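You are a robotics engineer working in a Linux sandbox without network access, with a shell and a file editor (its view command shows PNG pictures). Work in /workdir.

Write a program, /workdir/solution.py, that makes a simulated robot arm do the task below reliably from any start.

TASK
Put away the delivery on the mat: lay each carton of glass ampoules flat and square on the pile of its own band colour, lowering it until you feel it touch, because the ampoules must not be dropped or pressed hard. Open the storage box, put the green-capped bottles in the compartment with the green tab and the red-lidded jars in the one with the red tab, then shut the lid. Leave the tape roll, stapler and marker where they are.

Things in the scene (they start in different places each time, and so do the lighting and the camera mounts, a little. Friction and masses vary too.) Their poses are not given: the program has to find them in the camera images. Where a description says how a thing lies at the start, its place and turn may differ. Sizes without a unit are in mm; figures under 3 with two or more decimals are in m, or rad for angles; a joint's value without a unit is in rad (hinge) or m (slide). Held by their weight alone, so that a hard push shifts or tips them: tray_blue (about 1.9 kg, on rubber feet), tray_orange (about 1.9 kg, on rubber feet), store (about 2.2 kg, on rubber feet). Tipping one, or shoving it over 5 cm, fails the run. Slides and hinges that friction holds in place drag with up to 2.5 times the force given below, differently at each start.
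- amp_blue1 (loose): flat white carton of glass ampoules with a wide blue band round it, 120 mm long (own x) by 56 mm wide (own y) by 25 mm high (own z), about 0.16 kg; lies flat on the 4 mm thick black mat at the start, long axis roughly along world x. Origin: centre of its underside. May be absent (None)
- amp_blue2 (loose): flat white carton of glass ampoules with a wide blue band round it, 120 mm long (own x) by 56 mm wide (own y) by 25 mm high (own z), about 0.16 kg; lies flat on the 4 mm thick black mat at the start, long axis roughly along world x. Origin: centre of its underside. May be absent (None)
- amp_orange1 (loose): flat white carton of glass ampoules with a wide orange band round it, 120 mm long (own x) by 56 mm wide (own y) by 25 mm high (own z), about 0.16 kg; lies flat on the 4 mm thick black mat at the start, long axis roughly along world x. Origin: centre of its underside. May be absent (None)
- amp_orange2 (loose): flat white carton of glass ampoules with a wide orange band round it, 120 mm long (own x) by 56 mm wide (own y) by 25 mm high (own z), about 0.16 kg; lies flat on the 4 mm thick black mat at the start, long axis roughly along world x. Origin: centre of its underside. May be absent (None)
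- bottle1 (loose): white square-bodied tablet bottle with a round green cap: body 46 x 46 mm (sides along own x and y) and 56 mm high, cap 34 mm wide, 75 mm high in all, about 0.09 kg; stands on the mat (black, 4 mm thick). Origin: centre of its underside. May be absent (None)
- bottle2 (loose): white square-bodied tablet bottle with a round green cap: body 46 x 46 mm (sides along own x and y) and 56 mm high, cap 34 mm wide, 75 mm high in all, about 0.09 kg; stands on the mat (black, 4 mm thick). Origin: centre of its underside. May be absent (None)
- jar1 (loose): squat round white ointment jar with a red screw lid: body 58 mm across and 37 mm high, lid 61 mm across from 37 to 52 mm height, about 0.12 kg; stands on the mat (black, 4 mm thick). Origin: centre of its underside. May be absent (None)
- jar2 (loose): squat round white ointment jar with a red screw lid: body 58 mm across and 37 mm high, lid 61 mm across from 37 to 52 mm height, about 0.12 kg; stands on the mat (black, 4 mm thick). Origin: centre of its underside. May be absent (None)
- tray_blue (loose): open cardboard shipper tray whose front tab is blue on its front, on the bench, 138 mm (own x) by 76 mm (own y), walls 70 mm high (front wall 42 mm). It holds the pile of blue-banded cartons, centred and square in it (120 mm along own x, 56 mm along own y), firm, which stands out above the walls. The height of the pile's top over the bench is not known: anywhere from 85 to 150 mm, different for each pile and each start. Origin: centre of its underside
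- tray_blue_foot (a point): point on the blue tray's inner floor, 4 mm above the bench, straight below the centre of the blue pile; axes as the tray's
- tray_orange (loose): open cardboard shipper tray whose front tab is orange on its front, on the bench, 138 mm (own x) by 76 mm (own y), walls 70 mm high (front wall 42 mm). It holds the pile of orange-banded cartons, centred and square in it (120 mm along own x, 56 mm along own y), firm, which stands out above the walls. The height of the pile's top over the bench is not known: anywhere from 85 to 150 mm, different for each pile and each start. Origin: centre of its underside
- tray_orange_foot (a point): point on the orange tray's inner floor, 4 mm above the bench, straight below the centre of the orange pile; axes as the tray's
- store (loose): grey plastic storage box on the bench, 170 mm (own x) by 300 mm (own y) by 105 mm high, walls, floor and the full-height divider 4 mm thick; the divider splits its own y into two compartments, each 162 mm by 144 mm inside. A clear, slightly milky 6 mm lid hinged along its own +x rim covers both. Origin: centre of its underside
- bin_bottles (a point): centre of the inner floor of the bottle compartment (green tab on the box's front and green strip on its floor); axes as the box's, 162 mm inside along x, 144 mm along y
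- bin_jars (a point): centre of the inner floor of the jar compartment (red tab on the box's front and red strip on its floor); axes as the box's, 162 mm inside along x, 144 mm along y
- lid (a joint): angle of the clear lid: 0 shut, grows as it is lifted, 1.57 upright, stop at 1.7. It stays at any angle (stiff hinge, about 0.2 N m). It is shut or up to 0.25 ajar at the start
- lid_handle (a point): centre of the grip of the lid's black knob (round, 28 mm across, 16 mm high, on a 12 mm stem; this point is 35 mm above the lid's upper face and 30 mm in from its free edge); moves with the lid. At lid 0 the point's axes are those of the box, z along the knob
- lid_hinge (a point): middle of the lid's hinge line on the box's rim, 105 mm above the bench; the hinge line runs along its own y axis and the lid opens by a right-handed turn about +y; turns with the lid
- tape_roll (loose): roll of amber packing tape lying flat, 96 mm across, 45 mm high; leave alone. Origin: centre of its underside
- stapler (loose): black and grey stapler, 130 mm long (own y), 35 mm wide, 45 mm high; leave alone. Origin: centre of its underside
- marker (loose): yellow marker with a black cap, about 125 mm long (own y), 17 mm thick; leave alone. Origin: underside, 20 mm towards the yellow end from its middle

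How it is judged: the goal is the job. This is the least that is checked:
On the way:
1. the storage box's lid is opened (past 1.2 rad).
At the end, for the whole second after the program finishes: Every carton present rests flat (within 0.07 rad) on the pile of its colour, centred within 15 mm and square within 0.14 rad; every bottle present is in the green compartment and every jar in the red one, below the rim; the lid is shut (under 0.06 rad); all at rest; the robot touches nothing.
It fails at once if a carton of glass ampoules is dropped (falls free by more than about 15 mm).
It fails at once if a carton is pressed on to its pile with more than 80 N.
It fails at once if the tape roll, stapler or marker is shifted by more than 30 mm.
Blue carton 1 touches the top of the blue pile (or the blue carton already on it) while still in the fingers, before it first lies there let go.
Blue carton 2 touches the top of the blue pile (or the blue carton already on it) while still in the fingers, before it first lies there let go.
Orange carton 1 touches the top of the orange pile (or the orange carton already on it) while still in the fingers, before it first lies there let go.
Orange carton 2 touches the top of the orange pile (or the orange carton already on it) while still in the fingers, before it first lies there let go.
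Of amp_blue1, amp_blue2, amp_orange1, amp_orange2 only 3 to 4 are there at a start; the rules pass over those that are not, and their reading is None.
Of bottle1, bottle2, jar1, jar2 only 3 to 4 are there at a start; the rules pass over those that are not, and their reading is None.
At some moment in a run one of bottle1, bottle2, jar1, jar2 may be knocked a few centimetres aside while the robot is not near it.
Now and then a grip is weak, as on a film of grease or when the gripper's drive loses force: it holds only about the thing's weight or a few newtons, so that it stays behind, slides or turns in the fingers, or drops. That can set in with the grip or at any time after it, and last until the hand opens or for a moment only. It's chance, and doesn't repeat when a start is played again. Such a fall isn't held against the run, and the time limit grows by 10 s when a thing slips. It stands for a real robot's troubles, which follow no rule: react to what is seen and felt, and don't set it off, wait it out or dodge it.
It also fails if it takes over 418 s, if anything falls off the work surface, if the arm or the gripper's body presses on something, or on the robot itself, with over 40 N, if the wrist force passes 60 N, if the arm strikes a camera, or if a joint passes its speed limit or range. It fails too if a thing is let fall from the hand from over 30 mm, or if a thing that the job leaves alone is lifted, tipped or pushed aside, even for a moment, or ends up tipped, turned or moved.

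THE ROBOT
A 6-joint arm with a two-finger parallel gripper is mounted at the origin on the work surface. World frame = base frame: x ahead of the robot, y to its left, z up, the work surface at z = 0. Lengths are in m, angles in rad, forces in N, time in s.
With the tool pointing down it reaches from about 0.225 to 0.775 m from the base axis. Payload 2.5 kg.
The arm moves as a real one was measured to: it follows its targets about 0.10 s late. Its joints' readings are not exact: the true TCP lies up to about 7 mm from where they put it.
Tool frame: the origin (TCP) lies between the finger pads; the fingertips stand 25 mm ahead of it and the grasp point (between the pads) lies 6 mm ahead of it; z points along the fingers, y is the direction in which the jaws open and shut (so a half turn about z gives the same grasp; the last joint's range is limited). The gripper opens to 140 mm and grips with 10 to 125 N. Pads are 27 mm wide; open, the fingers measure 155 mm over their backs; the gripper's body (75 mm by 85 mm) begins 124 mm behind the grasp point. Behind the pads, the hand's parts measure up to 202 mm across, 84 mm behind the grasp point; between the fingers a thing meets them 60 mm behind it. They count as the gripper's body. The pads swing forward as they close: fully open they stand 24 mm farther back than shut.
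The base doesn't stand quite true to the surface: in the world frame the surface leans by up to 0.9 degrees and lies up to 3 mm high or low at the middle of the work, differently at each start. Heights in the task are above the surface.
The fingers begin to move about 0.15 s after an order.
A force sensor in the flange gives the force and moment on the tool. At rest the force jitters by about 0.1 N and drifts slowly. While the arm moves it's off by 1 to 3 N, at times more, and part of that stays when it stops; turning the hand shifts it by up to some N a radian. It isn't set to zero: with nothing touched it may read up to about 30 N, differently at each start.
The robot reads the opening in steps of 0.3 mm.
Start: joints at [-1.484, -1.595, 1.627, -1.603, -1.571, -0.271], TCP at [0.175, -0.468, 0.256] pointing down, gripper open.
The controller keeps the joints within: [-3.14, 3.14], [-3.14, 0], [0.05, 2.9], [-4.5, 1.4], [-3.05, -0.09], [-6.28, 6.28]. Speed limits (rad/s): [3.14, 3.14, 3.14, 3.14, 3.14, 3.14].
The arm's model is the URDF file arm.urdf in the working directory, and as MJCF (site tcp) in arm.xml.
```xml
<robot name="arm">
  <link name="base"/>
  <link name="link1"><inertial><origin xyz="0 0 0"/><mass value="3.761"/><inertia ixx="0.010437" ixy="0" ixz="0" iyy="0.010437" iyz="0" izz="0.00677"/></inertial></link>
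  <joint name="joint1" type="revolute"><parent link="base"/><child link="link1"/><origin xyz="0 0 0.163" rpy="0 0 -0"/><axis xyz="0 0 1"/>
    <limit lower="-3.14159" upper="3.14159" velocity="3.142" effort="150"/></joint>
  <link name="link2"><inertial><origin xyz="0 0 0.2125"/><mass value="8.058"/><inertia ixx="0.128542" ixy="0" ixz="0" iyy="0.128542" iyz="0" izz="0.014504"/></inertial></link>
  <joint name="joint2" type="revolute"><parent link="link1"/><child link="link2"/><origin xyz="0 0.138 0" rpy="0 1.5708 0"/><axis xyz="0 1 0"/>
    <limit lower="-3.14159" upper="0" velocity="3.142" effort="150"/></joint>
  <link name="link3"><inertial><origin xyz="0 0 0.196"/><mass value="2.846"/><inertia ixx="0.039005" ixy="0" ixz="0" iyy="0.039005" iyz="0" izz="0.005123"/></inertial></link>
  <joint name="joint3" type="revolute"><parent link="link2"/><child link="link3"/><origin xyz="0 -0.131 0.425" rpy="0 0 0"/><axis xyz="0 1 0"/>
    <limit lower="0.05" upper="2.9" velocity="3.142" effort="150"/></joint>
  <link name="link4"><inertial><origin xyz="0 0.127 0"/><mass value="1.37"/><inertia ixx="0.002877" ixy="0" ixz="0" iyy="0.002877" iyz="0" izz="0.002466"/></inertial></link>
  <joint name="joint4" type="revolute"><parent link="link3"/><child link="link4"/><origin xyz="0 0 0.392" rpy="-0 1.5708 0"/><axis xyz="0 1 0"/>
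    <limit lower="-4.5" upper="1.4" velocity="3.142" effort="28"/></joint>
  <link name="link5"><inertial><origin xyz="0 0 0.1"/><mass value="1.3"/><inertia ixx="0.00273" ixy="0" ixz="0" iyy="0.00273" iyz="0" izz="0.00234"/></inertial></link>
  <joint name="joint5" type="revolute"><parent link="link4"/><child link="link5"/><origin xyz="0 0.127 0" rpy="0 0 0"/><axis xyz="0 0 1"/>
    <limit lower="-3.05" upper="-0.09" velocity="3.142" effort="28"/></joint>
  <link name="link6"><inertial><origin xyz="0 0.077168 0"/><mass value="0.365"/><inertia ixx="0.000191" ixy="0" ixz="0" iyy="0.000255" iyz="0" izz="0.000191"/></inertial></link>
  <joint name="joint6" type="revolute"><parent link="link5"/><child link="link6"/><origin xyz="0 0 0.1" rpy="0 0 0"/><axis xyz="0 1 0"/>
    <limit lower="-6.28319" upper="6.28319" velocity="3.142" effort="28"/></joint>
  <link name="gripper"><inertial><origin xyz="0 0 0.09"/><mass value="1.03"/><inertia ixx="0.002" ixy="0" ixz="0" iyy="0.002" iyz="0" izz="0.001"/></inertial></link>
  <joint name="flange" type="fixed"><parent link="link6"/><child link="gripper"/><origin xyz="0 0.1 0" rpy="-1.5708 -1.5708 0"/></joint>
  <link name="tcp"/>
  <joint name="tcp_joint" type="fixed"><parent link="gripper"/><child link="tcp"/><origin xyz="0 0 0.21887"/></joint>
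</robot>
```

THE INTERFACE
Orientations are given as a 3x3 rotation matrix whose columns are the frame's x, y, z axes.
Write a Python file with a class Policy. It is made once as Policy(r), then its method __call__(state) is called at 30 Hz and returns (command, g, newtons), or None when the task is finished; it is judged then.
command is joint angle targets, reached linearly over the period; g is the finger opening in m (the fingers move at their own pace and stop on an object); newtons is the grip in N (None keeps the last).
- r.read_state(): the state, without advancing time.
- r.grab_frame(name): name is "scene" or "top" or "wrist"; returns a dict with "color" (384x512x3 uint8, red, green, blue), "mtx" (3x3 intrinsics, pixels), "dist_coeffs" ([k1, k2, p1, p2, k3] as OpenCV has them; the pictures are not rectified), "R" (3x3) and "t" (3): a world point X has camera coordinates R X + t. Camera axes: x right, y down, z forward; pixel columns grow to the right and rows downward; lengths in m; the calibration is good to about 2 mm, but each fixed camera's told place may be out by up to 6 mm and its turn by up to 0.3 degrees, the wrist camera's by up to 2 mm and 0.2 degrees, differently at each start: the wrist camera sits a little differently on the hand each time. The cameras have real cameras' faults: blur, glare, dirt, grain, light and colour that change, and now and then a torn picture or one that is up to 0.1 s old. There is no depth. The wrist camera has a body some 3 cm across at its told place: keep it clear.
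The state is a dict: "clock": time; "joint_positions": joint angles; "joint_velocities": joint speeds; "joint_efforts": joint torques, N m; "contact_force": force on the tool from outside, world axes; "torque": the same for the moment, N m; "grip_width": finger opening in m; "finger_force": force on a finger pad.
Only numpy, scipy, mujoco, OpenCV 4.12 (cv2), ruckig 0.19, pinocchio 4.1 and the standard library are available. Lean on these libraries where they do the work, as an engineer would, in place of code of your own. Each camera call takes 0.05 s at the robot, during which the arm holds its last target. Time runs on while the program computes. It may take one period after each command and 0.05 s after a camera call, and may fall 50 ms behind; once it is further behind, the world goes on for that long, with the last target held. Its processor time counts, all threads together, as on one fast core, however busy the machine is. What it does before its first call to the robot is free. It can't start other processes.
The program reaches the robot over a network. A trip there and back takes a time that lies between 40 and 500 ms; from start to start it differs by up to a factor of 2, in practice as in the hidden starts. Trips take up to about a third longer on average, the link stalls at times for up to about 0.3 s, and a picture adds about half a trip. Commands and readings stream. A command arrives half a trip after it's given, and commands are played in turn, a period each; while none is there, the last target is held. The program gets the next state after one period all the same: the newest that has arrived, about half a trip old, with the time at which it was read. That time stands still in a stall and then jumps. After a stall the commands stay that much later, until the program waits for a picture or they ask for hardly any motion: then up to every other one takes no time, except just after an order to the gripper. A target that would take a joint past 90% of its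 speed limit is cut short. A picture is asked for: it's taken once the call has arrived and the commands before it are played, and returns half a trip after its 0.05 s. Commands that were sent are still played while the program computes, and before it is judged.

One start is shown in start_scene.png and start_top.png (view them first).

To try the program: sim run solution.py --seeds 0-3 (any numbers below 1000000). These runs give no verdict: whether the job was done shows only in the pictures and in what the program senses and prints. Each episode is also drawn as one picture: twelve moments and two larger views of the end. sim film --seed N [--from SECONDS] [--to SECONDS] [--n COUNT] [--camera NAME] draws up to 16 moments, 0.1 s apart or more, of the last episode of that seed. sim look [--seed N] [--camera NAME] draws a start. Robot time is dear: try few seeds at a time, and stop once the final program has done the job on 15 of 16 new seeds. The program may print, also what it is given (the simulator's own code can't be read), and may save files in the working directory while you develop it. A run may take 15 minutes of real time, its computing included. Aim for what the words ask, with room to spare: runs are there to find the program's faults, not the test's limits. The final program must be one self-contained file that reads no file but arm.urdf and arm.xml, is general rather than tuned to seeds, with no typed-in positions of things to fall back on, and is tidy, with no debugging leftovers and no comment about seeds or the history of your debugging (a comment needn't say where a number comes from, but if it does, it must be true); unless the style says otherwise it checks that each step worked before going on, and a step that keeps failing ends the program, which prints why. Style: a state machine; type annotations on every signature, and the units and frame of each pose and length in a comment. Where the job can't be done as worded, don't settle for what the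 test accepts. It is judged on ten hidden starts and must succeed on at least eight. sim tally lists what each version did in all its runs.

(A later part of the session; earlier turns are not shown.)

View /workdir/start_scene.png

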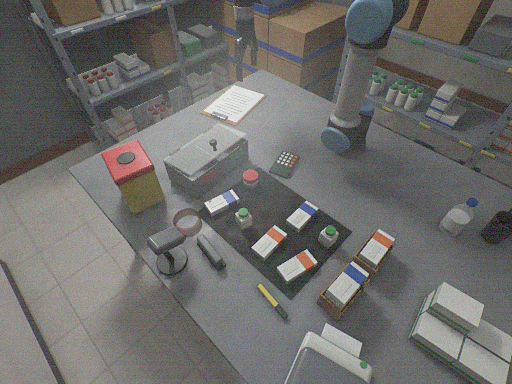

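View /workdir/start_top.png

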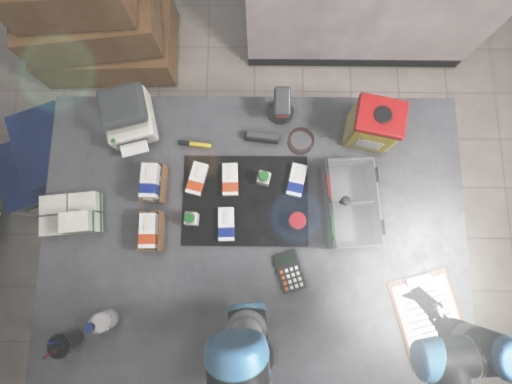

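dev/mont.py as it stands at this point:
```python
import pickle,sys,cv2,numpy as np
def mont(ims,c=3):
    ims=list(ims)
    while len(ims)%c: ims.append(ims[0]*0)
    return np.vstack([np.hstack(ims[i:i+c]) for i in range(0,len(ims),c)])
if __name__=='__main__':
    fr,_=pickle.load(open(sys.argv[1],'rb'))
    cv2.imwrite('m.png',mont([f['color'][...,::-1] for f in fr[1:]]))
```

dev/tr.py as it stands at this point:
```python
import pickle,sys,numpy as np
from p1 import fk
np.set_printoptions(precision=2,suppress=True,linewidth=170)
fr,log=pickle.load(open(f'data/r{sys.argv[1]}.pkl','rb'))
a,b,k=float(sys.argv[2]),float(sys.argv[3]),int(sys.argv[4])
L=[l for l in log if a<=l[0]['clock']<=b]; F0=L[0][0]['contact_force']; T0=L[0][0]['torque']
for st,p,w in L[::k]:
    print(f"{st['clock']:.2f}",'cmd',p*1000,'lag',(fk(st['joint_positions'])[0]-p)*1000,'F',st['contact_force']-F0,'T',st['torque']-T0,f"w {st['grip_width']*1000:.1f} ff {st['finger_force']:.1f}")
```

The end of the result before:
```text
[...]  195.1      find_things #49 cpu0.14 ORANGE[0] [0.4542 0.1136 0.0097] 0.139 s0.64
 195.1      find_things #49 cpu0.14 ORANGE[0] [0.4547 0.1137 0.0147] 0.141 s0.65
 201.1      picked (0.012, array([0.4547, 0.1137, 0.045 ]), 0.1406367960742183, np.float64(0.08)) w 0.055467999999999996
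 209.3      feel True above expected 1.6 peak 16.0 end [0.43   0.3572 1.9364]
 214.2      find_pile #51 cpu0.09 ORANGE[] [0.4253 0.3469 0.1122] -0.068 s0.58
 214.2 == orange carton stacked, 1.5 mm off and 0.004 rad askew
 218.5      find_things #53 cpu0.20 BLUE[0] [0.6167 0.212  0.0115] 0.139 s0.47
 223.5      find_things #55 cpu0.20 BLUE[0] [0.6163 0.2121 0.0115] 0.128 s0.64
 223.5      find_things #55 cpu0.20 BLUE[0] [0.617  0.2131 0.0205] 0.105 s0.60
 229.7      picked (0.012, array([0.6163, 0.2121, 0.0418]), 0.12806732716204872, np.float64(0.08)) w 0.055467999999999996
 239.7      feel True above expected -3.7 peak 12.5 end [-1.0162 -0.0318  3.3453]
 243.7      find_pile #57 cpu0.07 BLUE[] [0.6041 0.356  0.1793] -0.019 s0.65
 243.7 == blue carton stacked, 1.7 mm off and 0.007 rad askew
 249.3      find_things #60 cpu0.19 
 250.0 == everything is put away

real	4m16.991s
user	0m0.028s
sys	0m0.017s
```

View /workdir/pics/film_8_0.png

```bash
cd /workdir; ls -la data; cat > dev/sh.py <<'E'
import sys,pickle,cv2
from mont import mont
fr,log=pickle.load(open(f'data/r{sys.argv[1]}.pkl','rb'))
ims=[]
for i in sys.argv[2:]:
    im=fr[int(i)]['color'][...,::-1].copy(); cv2.putText(im,i,(5,20),0,.7,(0,255,255),2); ims.append(im)
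cv2.imwrite('m.png',mont(ims,4))
E
python dev/sh.py 22521655 17 18 19 20 35 36 37 38 41 42 43 44; python dev/tr.py 22521655 183.5 187 2
```

View /workdir/m.png

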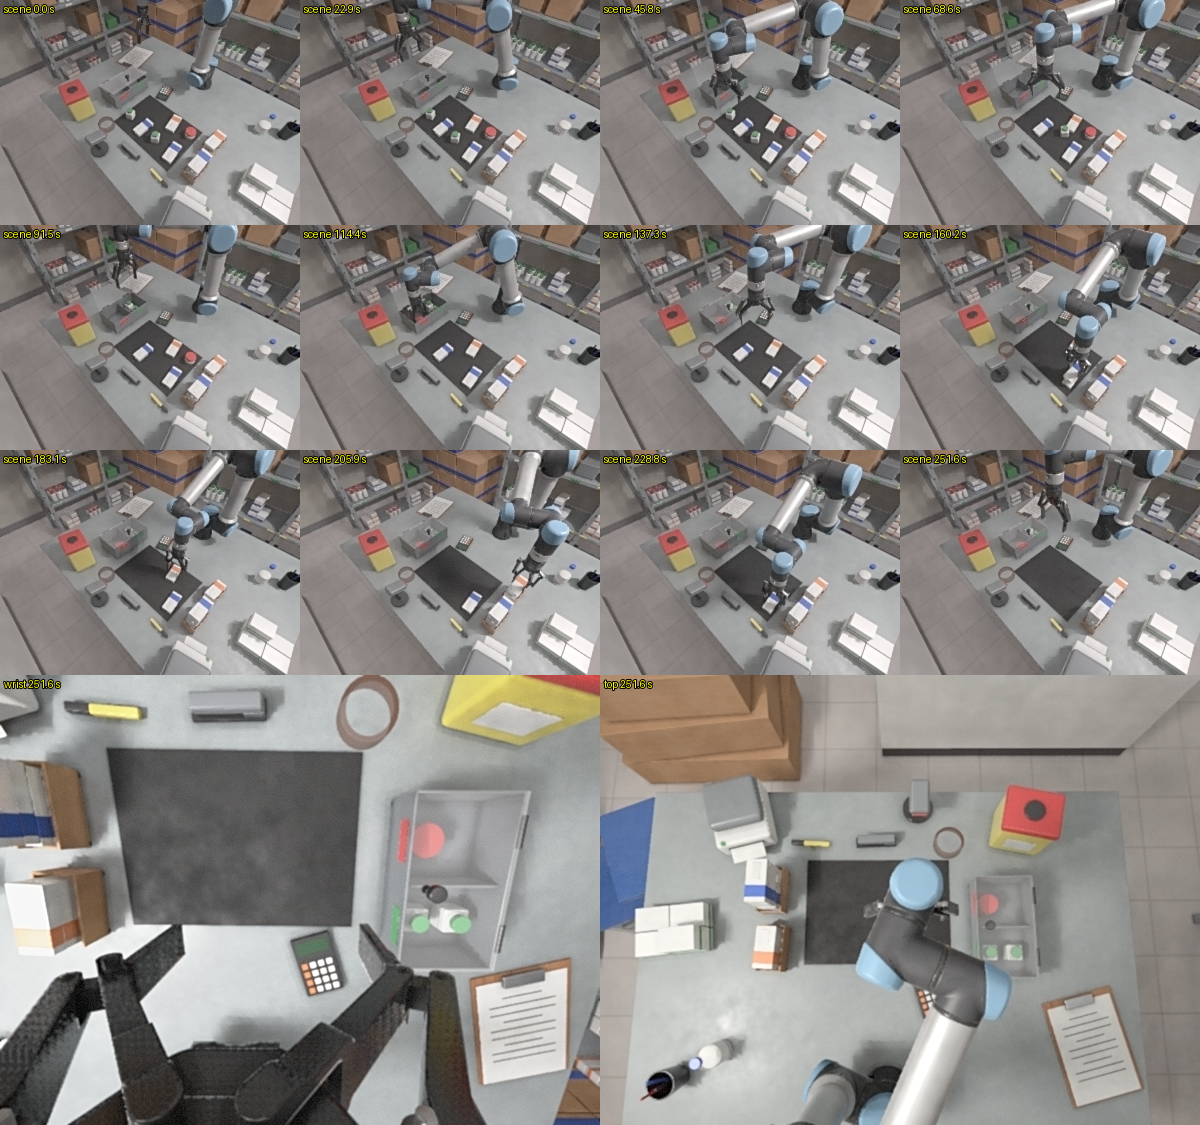

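```text
total 84484
drwxr-xr-x 2 agent agent     4096 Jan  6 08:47 .
drwxr-xr-x 5 agent agent     4096 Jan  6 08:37 ..
-rw-r--r-- 1 agent agent  1771349 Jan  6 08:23 p0.pkl
-rw-r--r-- 1 agent agent 21674256 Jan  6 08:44 r22465298.pkl
-rw-r--r-- 1 agent agent 38451228 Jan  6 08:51 r22521655.pkl
-rw-r--r-- 1 agent agent     5474 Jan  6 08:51 r22521655.txt
-rw-r--r-- 1 agent agent  6144184 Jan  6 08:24 s0.pkl
-rw-r--r-- 1 agent agent  6144184 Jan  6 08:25 s1.pkl
-rw-r--r-- 1 agent agent  6144184 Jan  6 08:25 s2.pkl
-rw-r--r-- 1 agent agent  6144184 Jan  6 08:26 s3.pkl
183.53 cmd [459.85  94.81  48.55] lag [-0.06 -0.    0.04] F [0. 0. 0.] T [0. 0. 0.] w 80.1 ff 0.0
183.62 cmd [459.85  94.81  48.55] lag [-0.02  0.   -0.  ] F [ 0.37  0.37 -0.18] T [ 0.01 -0.    0.  ] w 80.1 ff 0.0
183.68 cmd [459.85  94.81  48.55] lag [-0. -0. -0.] F [0.46 0.42 0.03] T [ 0.   -0.    0.01] w 80.1 ff 0.0
183.76 cmd [459.85  94.81  48.55] lag [-0.  0. -0.] F [0.36 0.47 0.17] T [ 0.01 -0.    0.01] w 80.1 ff 0.0
183.82 cmd [459.85  94.81  48.55] lag [-0. -0. -0.] F [0.28 0.55 0.07] T [ 0.   -0.01  0.  ] w 80.1 ff 0.0
183.88 cmd [459.85  94.81  48.55] lag [ 0.01 -0.    0.01] F [0.32 0.14 0.12] T [ 0.   -0.01  0.  ] w 80.1 ff 0.0
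183.96 cmd [459.85  94.81  48.55] lag [-0. -0. -0.] F [0.13 0.62 0.06] T [ 0.01 -0.    0.  ] w 80.1 ff 0.0
184.02 cmd [459.85  94.81  48.55] lag [-0.01  0.   -0.  ] F [ 0.16  0.42 -0.25] T [ 0.01 -0.01  0.  ] w 80.1 ff 0.0
184.07 cmd [459.85  94.81  48.55] lag [0. 0. 0.] F [ 0.22  0.14 -0.35] T [ 0.   -0.    0.01] w 70.2 ff 0.0
184.11 cmd [459.85  94.81  48.55] lag [-0.01 -0.   -0.01] F [ 0.22  0.32 -0.15] T [0.01 0.   0.01] w 62.0 ff 0.0
184.22 cmd [459.85  94.81  48.55] lag [ 0.11 -0.21  0.18] F [-0.63 -1.14  3.43] T [-0.6   0.42  0.07] w 55.5 ff 11.5
184.27 cmd [459.85  94.81  48.55] lag [ 0.12 -0.21  0.2 ] F [-0.73 -0.79  3.91] T [-0.6   0.4   0.07] w 55.5 ff 11.5
184.35 cmd [459.85  94.81  48.55] lag [ 0.11 -0.21  0.19] F [-0.82 -0.92  3.66] T [-0.6   0.4   0.07] w 55.5 ff 11.5
184.42 cmd [459.85  94.81  48.78] lag [ 0.11 -0.22 -0.05] F [-0.49 -0.82  3.81] T [-0.59  0.4   0.07] w 55.5 ff 11.5
184.47 cmd [459.85  94.81  50.4 ] lag [ 0.11 -0.21 -1.67] F [-0.67 -0.81  3.64] T [-0.6   0.4   0.07] w 55.5 ff 11.5
184.51 cmd [459.85  94.81  54.15] lag [ 0.12 -0.2  -5.41] F [-0.49 -0.98  3.54] T [-0.6   0.41  0.07] w 55.5 ff 11.5
184.60 cmd [459.85  94.81  58.93] lag [  0.11  -0.21 -10.2 ] F [-0.58 -0.74  3.75] T [-0.6   0.4   0.07] w 55.5 ff 11.5
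184.67 cmd [459.85  94.81  63.37] lag [  0.11  -0.22 -14.64] F [-0.57 -0.78  3.61] T [-0.6   0.4   0.07] w 55.5 ff 11.5
184.73 cmd [459.85  94.81  66.1 ] lag [  0.11  -0.22 -17.37] F [-0.55 -0.85  3.57] T [-0.6   0.38  0.07] w 55.5 ff 11.5
184.81 cmd [459.85  94.81  66.85] lag [  0.05  -0.18 -17.99] F [ 1.01  0.16 -1.62] T [-0.1  -0.12  0.01] w 55.5 ff 12.1
184.88 cmd [459.84  94.84  66.88] lag [ -0.21  -0.03 -17.09] F [ 0.75 -0.08 -2.6 ] T [-0.   -0.02  0.  ] w 55.5 ff 12.1
184.94 cmd [459.63  95.55  66.88] lag [ -0.07  -0.73 -14.29] F [ 0.17  0.   -1.59] T [-0.   -0.01  0.01] w 55.5 ff 12.1
185.02 cmd [458.86  98.24  66.88] lag [ 0.79 -3.41 -9.5 ] F [ 0.32  0.57 -1.59] T [ 0.   -0.01  0.  ] w 55.5 ff 12.1
185.09 cmd [457.15 104.14  66.88] lag [ 2.63 -9.31 -4.62] F [ 0.38  0.62 -1.5 ] T [ 0.   -0.02  0.  ] w 55.5 ff 12.1
185.15 cmd [454.4  113.68  66.88] lag [  5.48 -18.86  -1.94] F [ 1.13  0.38 -1.22] T [-0.   -0.03  0.  ] w 55.5 ff 12.1
185.22 cmd [450.65 126.63  66.88] lag [  9.23 -31.8   -0.51] F [ 0.62  0.72 -1.86] T [ 0.   -0.02  0.  ] w 55.5 ff 12.1
185.28 cmd [446.25 141.89  66.88] lag [ 13.57 -47.03  -0.17] F [ 0.68  0.47 -2.06] T [ 0.   -0.02  0.01] w 55.5 ff 12.1
185.34 cmd [441.55 158.14  66.88] lag [ 18.13 -62.96  -0.1 ] F [ 0.96  0.24 -2.25] T [-0.07 -0.06  0.01] w 55.5 ff 12.1
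185.42 cmd [436.95 174.06  66.88] lag [ 22.16 -77.04  -0.12] F [ 0.85  0.07 -1.77] T [-0.13 -0.06 -0.  ] w 55.5 ff 12.1
185.49 cmd [432.83 188.34  66.88] lag [ 24.85 -86.3   -0.12] F [-0.72 -0.24 -1.14] T [-0.15 -0.05  0.03] w 55.5 ff 12.1
185.53 cmd [429.56 199.67  66.88] lag [ 26.84 -93.04  -0.11] F [ 1.79 -0.82 -0.98] T [-0.18 -0.13 -0.01] w 55.2 ff 13.4
185.57 cmd [427.33 207.39  66.88] lag [ 27.38 -94.78  -0.1 ] F [0.3  0.24 0.95] T [-0.14 -0.01  0.01] w 53.2 ff 0.0
185.68 cmd [426.61 209.88  66.88] lag [ 22.14 -76.11  -0.03] F [-0.06 -0.2  -0.85] T [-0.04 -0.03  0.01] w 9.6 ff 0.0
185.73 cmd [426.61 209.88  66.88] lag [ 18.82 -64.56  -0.01] F [-0.31 -0.05 -0.15] T [-0.01 -0.03  0.01] w 0.3 ff 0.0
185.78 cmd [426.61 209.88  66.88] lag [ 15.38 -52.58   0.01] F [-0.1   1.23 -0.34] T [ 0.05 -0.01 -0.  ] w 0.0 ff 0.0
185.89 cmd [426.61 209.88  66.88] lag [  8.21 -27.89   0.02] F [2.24 1.46 0.12] T [ 0.14 -0.01  0.  ] w 0.0 ff 0.0
185.93 cmd [426.61 209.88  66.88] lag [  6.29 -21.31   0.02] F [ 1.62  2.43 -1.75] T [ 0.18  0.02 -0.  ] w 0.0 ff 0.0
185.98 cmd [426.61 209.88  66.88] lag [  3.44 -11.61   0.04] F [ 1.49  4.47 -1.14] T [0.22 0.03 0.  ] w 0.0 ff 0.0
186.09 cmd [426.61 209.88  66.88] lag [ 0.42 -1.48  0.03] F [ 1.43  3.27 -0.52] T [0.24 0.03 0.  ] w 0.0 ff 0.0
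186.15 cmd [426.61 209.88  66.88] lag [ 0.06 -0.3   0.01] F [ 2.14  2.38 -0.64] T [ 0.13 -0.02 -0.  ] w 0.0 ff 0.0
186.20 cmd [426.61 209.88  66.88] lag [-0.02 -0.03 -0.  ] F [ 2.39  1.98 -0.55] T [ 0.09 -0.02  0.  ] w 0.0 ff 0.0
186.28 cmd [426.61 209.88  66.88] lag [-0.03  0.02 -0.01] F [ 2.07  2.2  -0.23] T [ 0.08 -0.03  0.  ] w 0.0 ff 0.0
186.35 cmd [426.61 209.88  66.88] lag [-0.02  0.02 -0.  ] F [ 2.23  2.12 -0.11] T [ 0.07 -0.04 -0.  ] w 0.0 ff 0.0
186.40 cmd [426.61 209.88  66.88] lag [-0.    0.01  0.01] F [2.   2.03 0.05] T [ 0.08 -0.03  0.  ] w 0.0 ff 0.0
186.47 cmd [426.61 209.88  66.88] lag [-0.02  0.01 -0.  ] F [ 2.42  1.46 -0.04] T [ 0.07 -0.04 -0.  ] w 0.0 ff 0.0
186.54 cmd [426.61 209.88  66.88] lag [-0.    0.01  0.01] F [ 2.19  2.11 -0.07] T [ 0.07 -0.04  0.  ] w 0.0 ff 0.0
186.62 cmd [426.61 209.88  66.88] lag [-0.01 -0.   -0.  ] F [ 2.38  1.87 -0.27] T [ 0.07 -0.04  0.  ] w 0.0 ff 0.0
186.68 cmd [426.61 209.88  66.88] lag [-0.02  0.   -0.01] F [2.35 1.73 0.13] T [ 0.07 -0.04 -0.  ] w 0.0 ff 0.0
186.72 cmd [426.61 209.88  66.88] lag [-0.01  0.    0.01] F [2.33 1.97 0.07] T [ 0.07 -0.04 -0.  ] w 0.0 ff 0.0
186.82 cmd [426.61 209.88  66.88] lag [-0.01  0.    0.01] F [2.65 2.08 0.03] T [ 0.07 -0.04  0.  ] w 0.0 ff 0.0
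186.83 cmd [426.61 209.88  66.88] lag [-0. -0.  0.] F [2.52 1.83 0.02] T [ 0.07 -0.04 -0.  ] w 0.0 ff 0.0
186.83 cmd [426.61 209.88  66.88] lag [-0. -0.  0.] F [2.52 1.83 0.02] T [ 0.07 -0.04 -0.  ] w 0.0 ff 0.0
186.83 cmd [426.61 209.88  66.88] lag [-0. -0.  0.] F [2.52 1.83 0.02] T [ 0.07 -0.04 -0.  ] w 0.0 ff 0.0
186.96 cmd [426.61 209.88  66.88] lag [-0.   -0.01 -0.  ] F [ 2.61  1.81 -0.22] T [ 0.07 -0.05 -0.  ] w 0.8 ff 0.0
```

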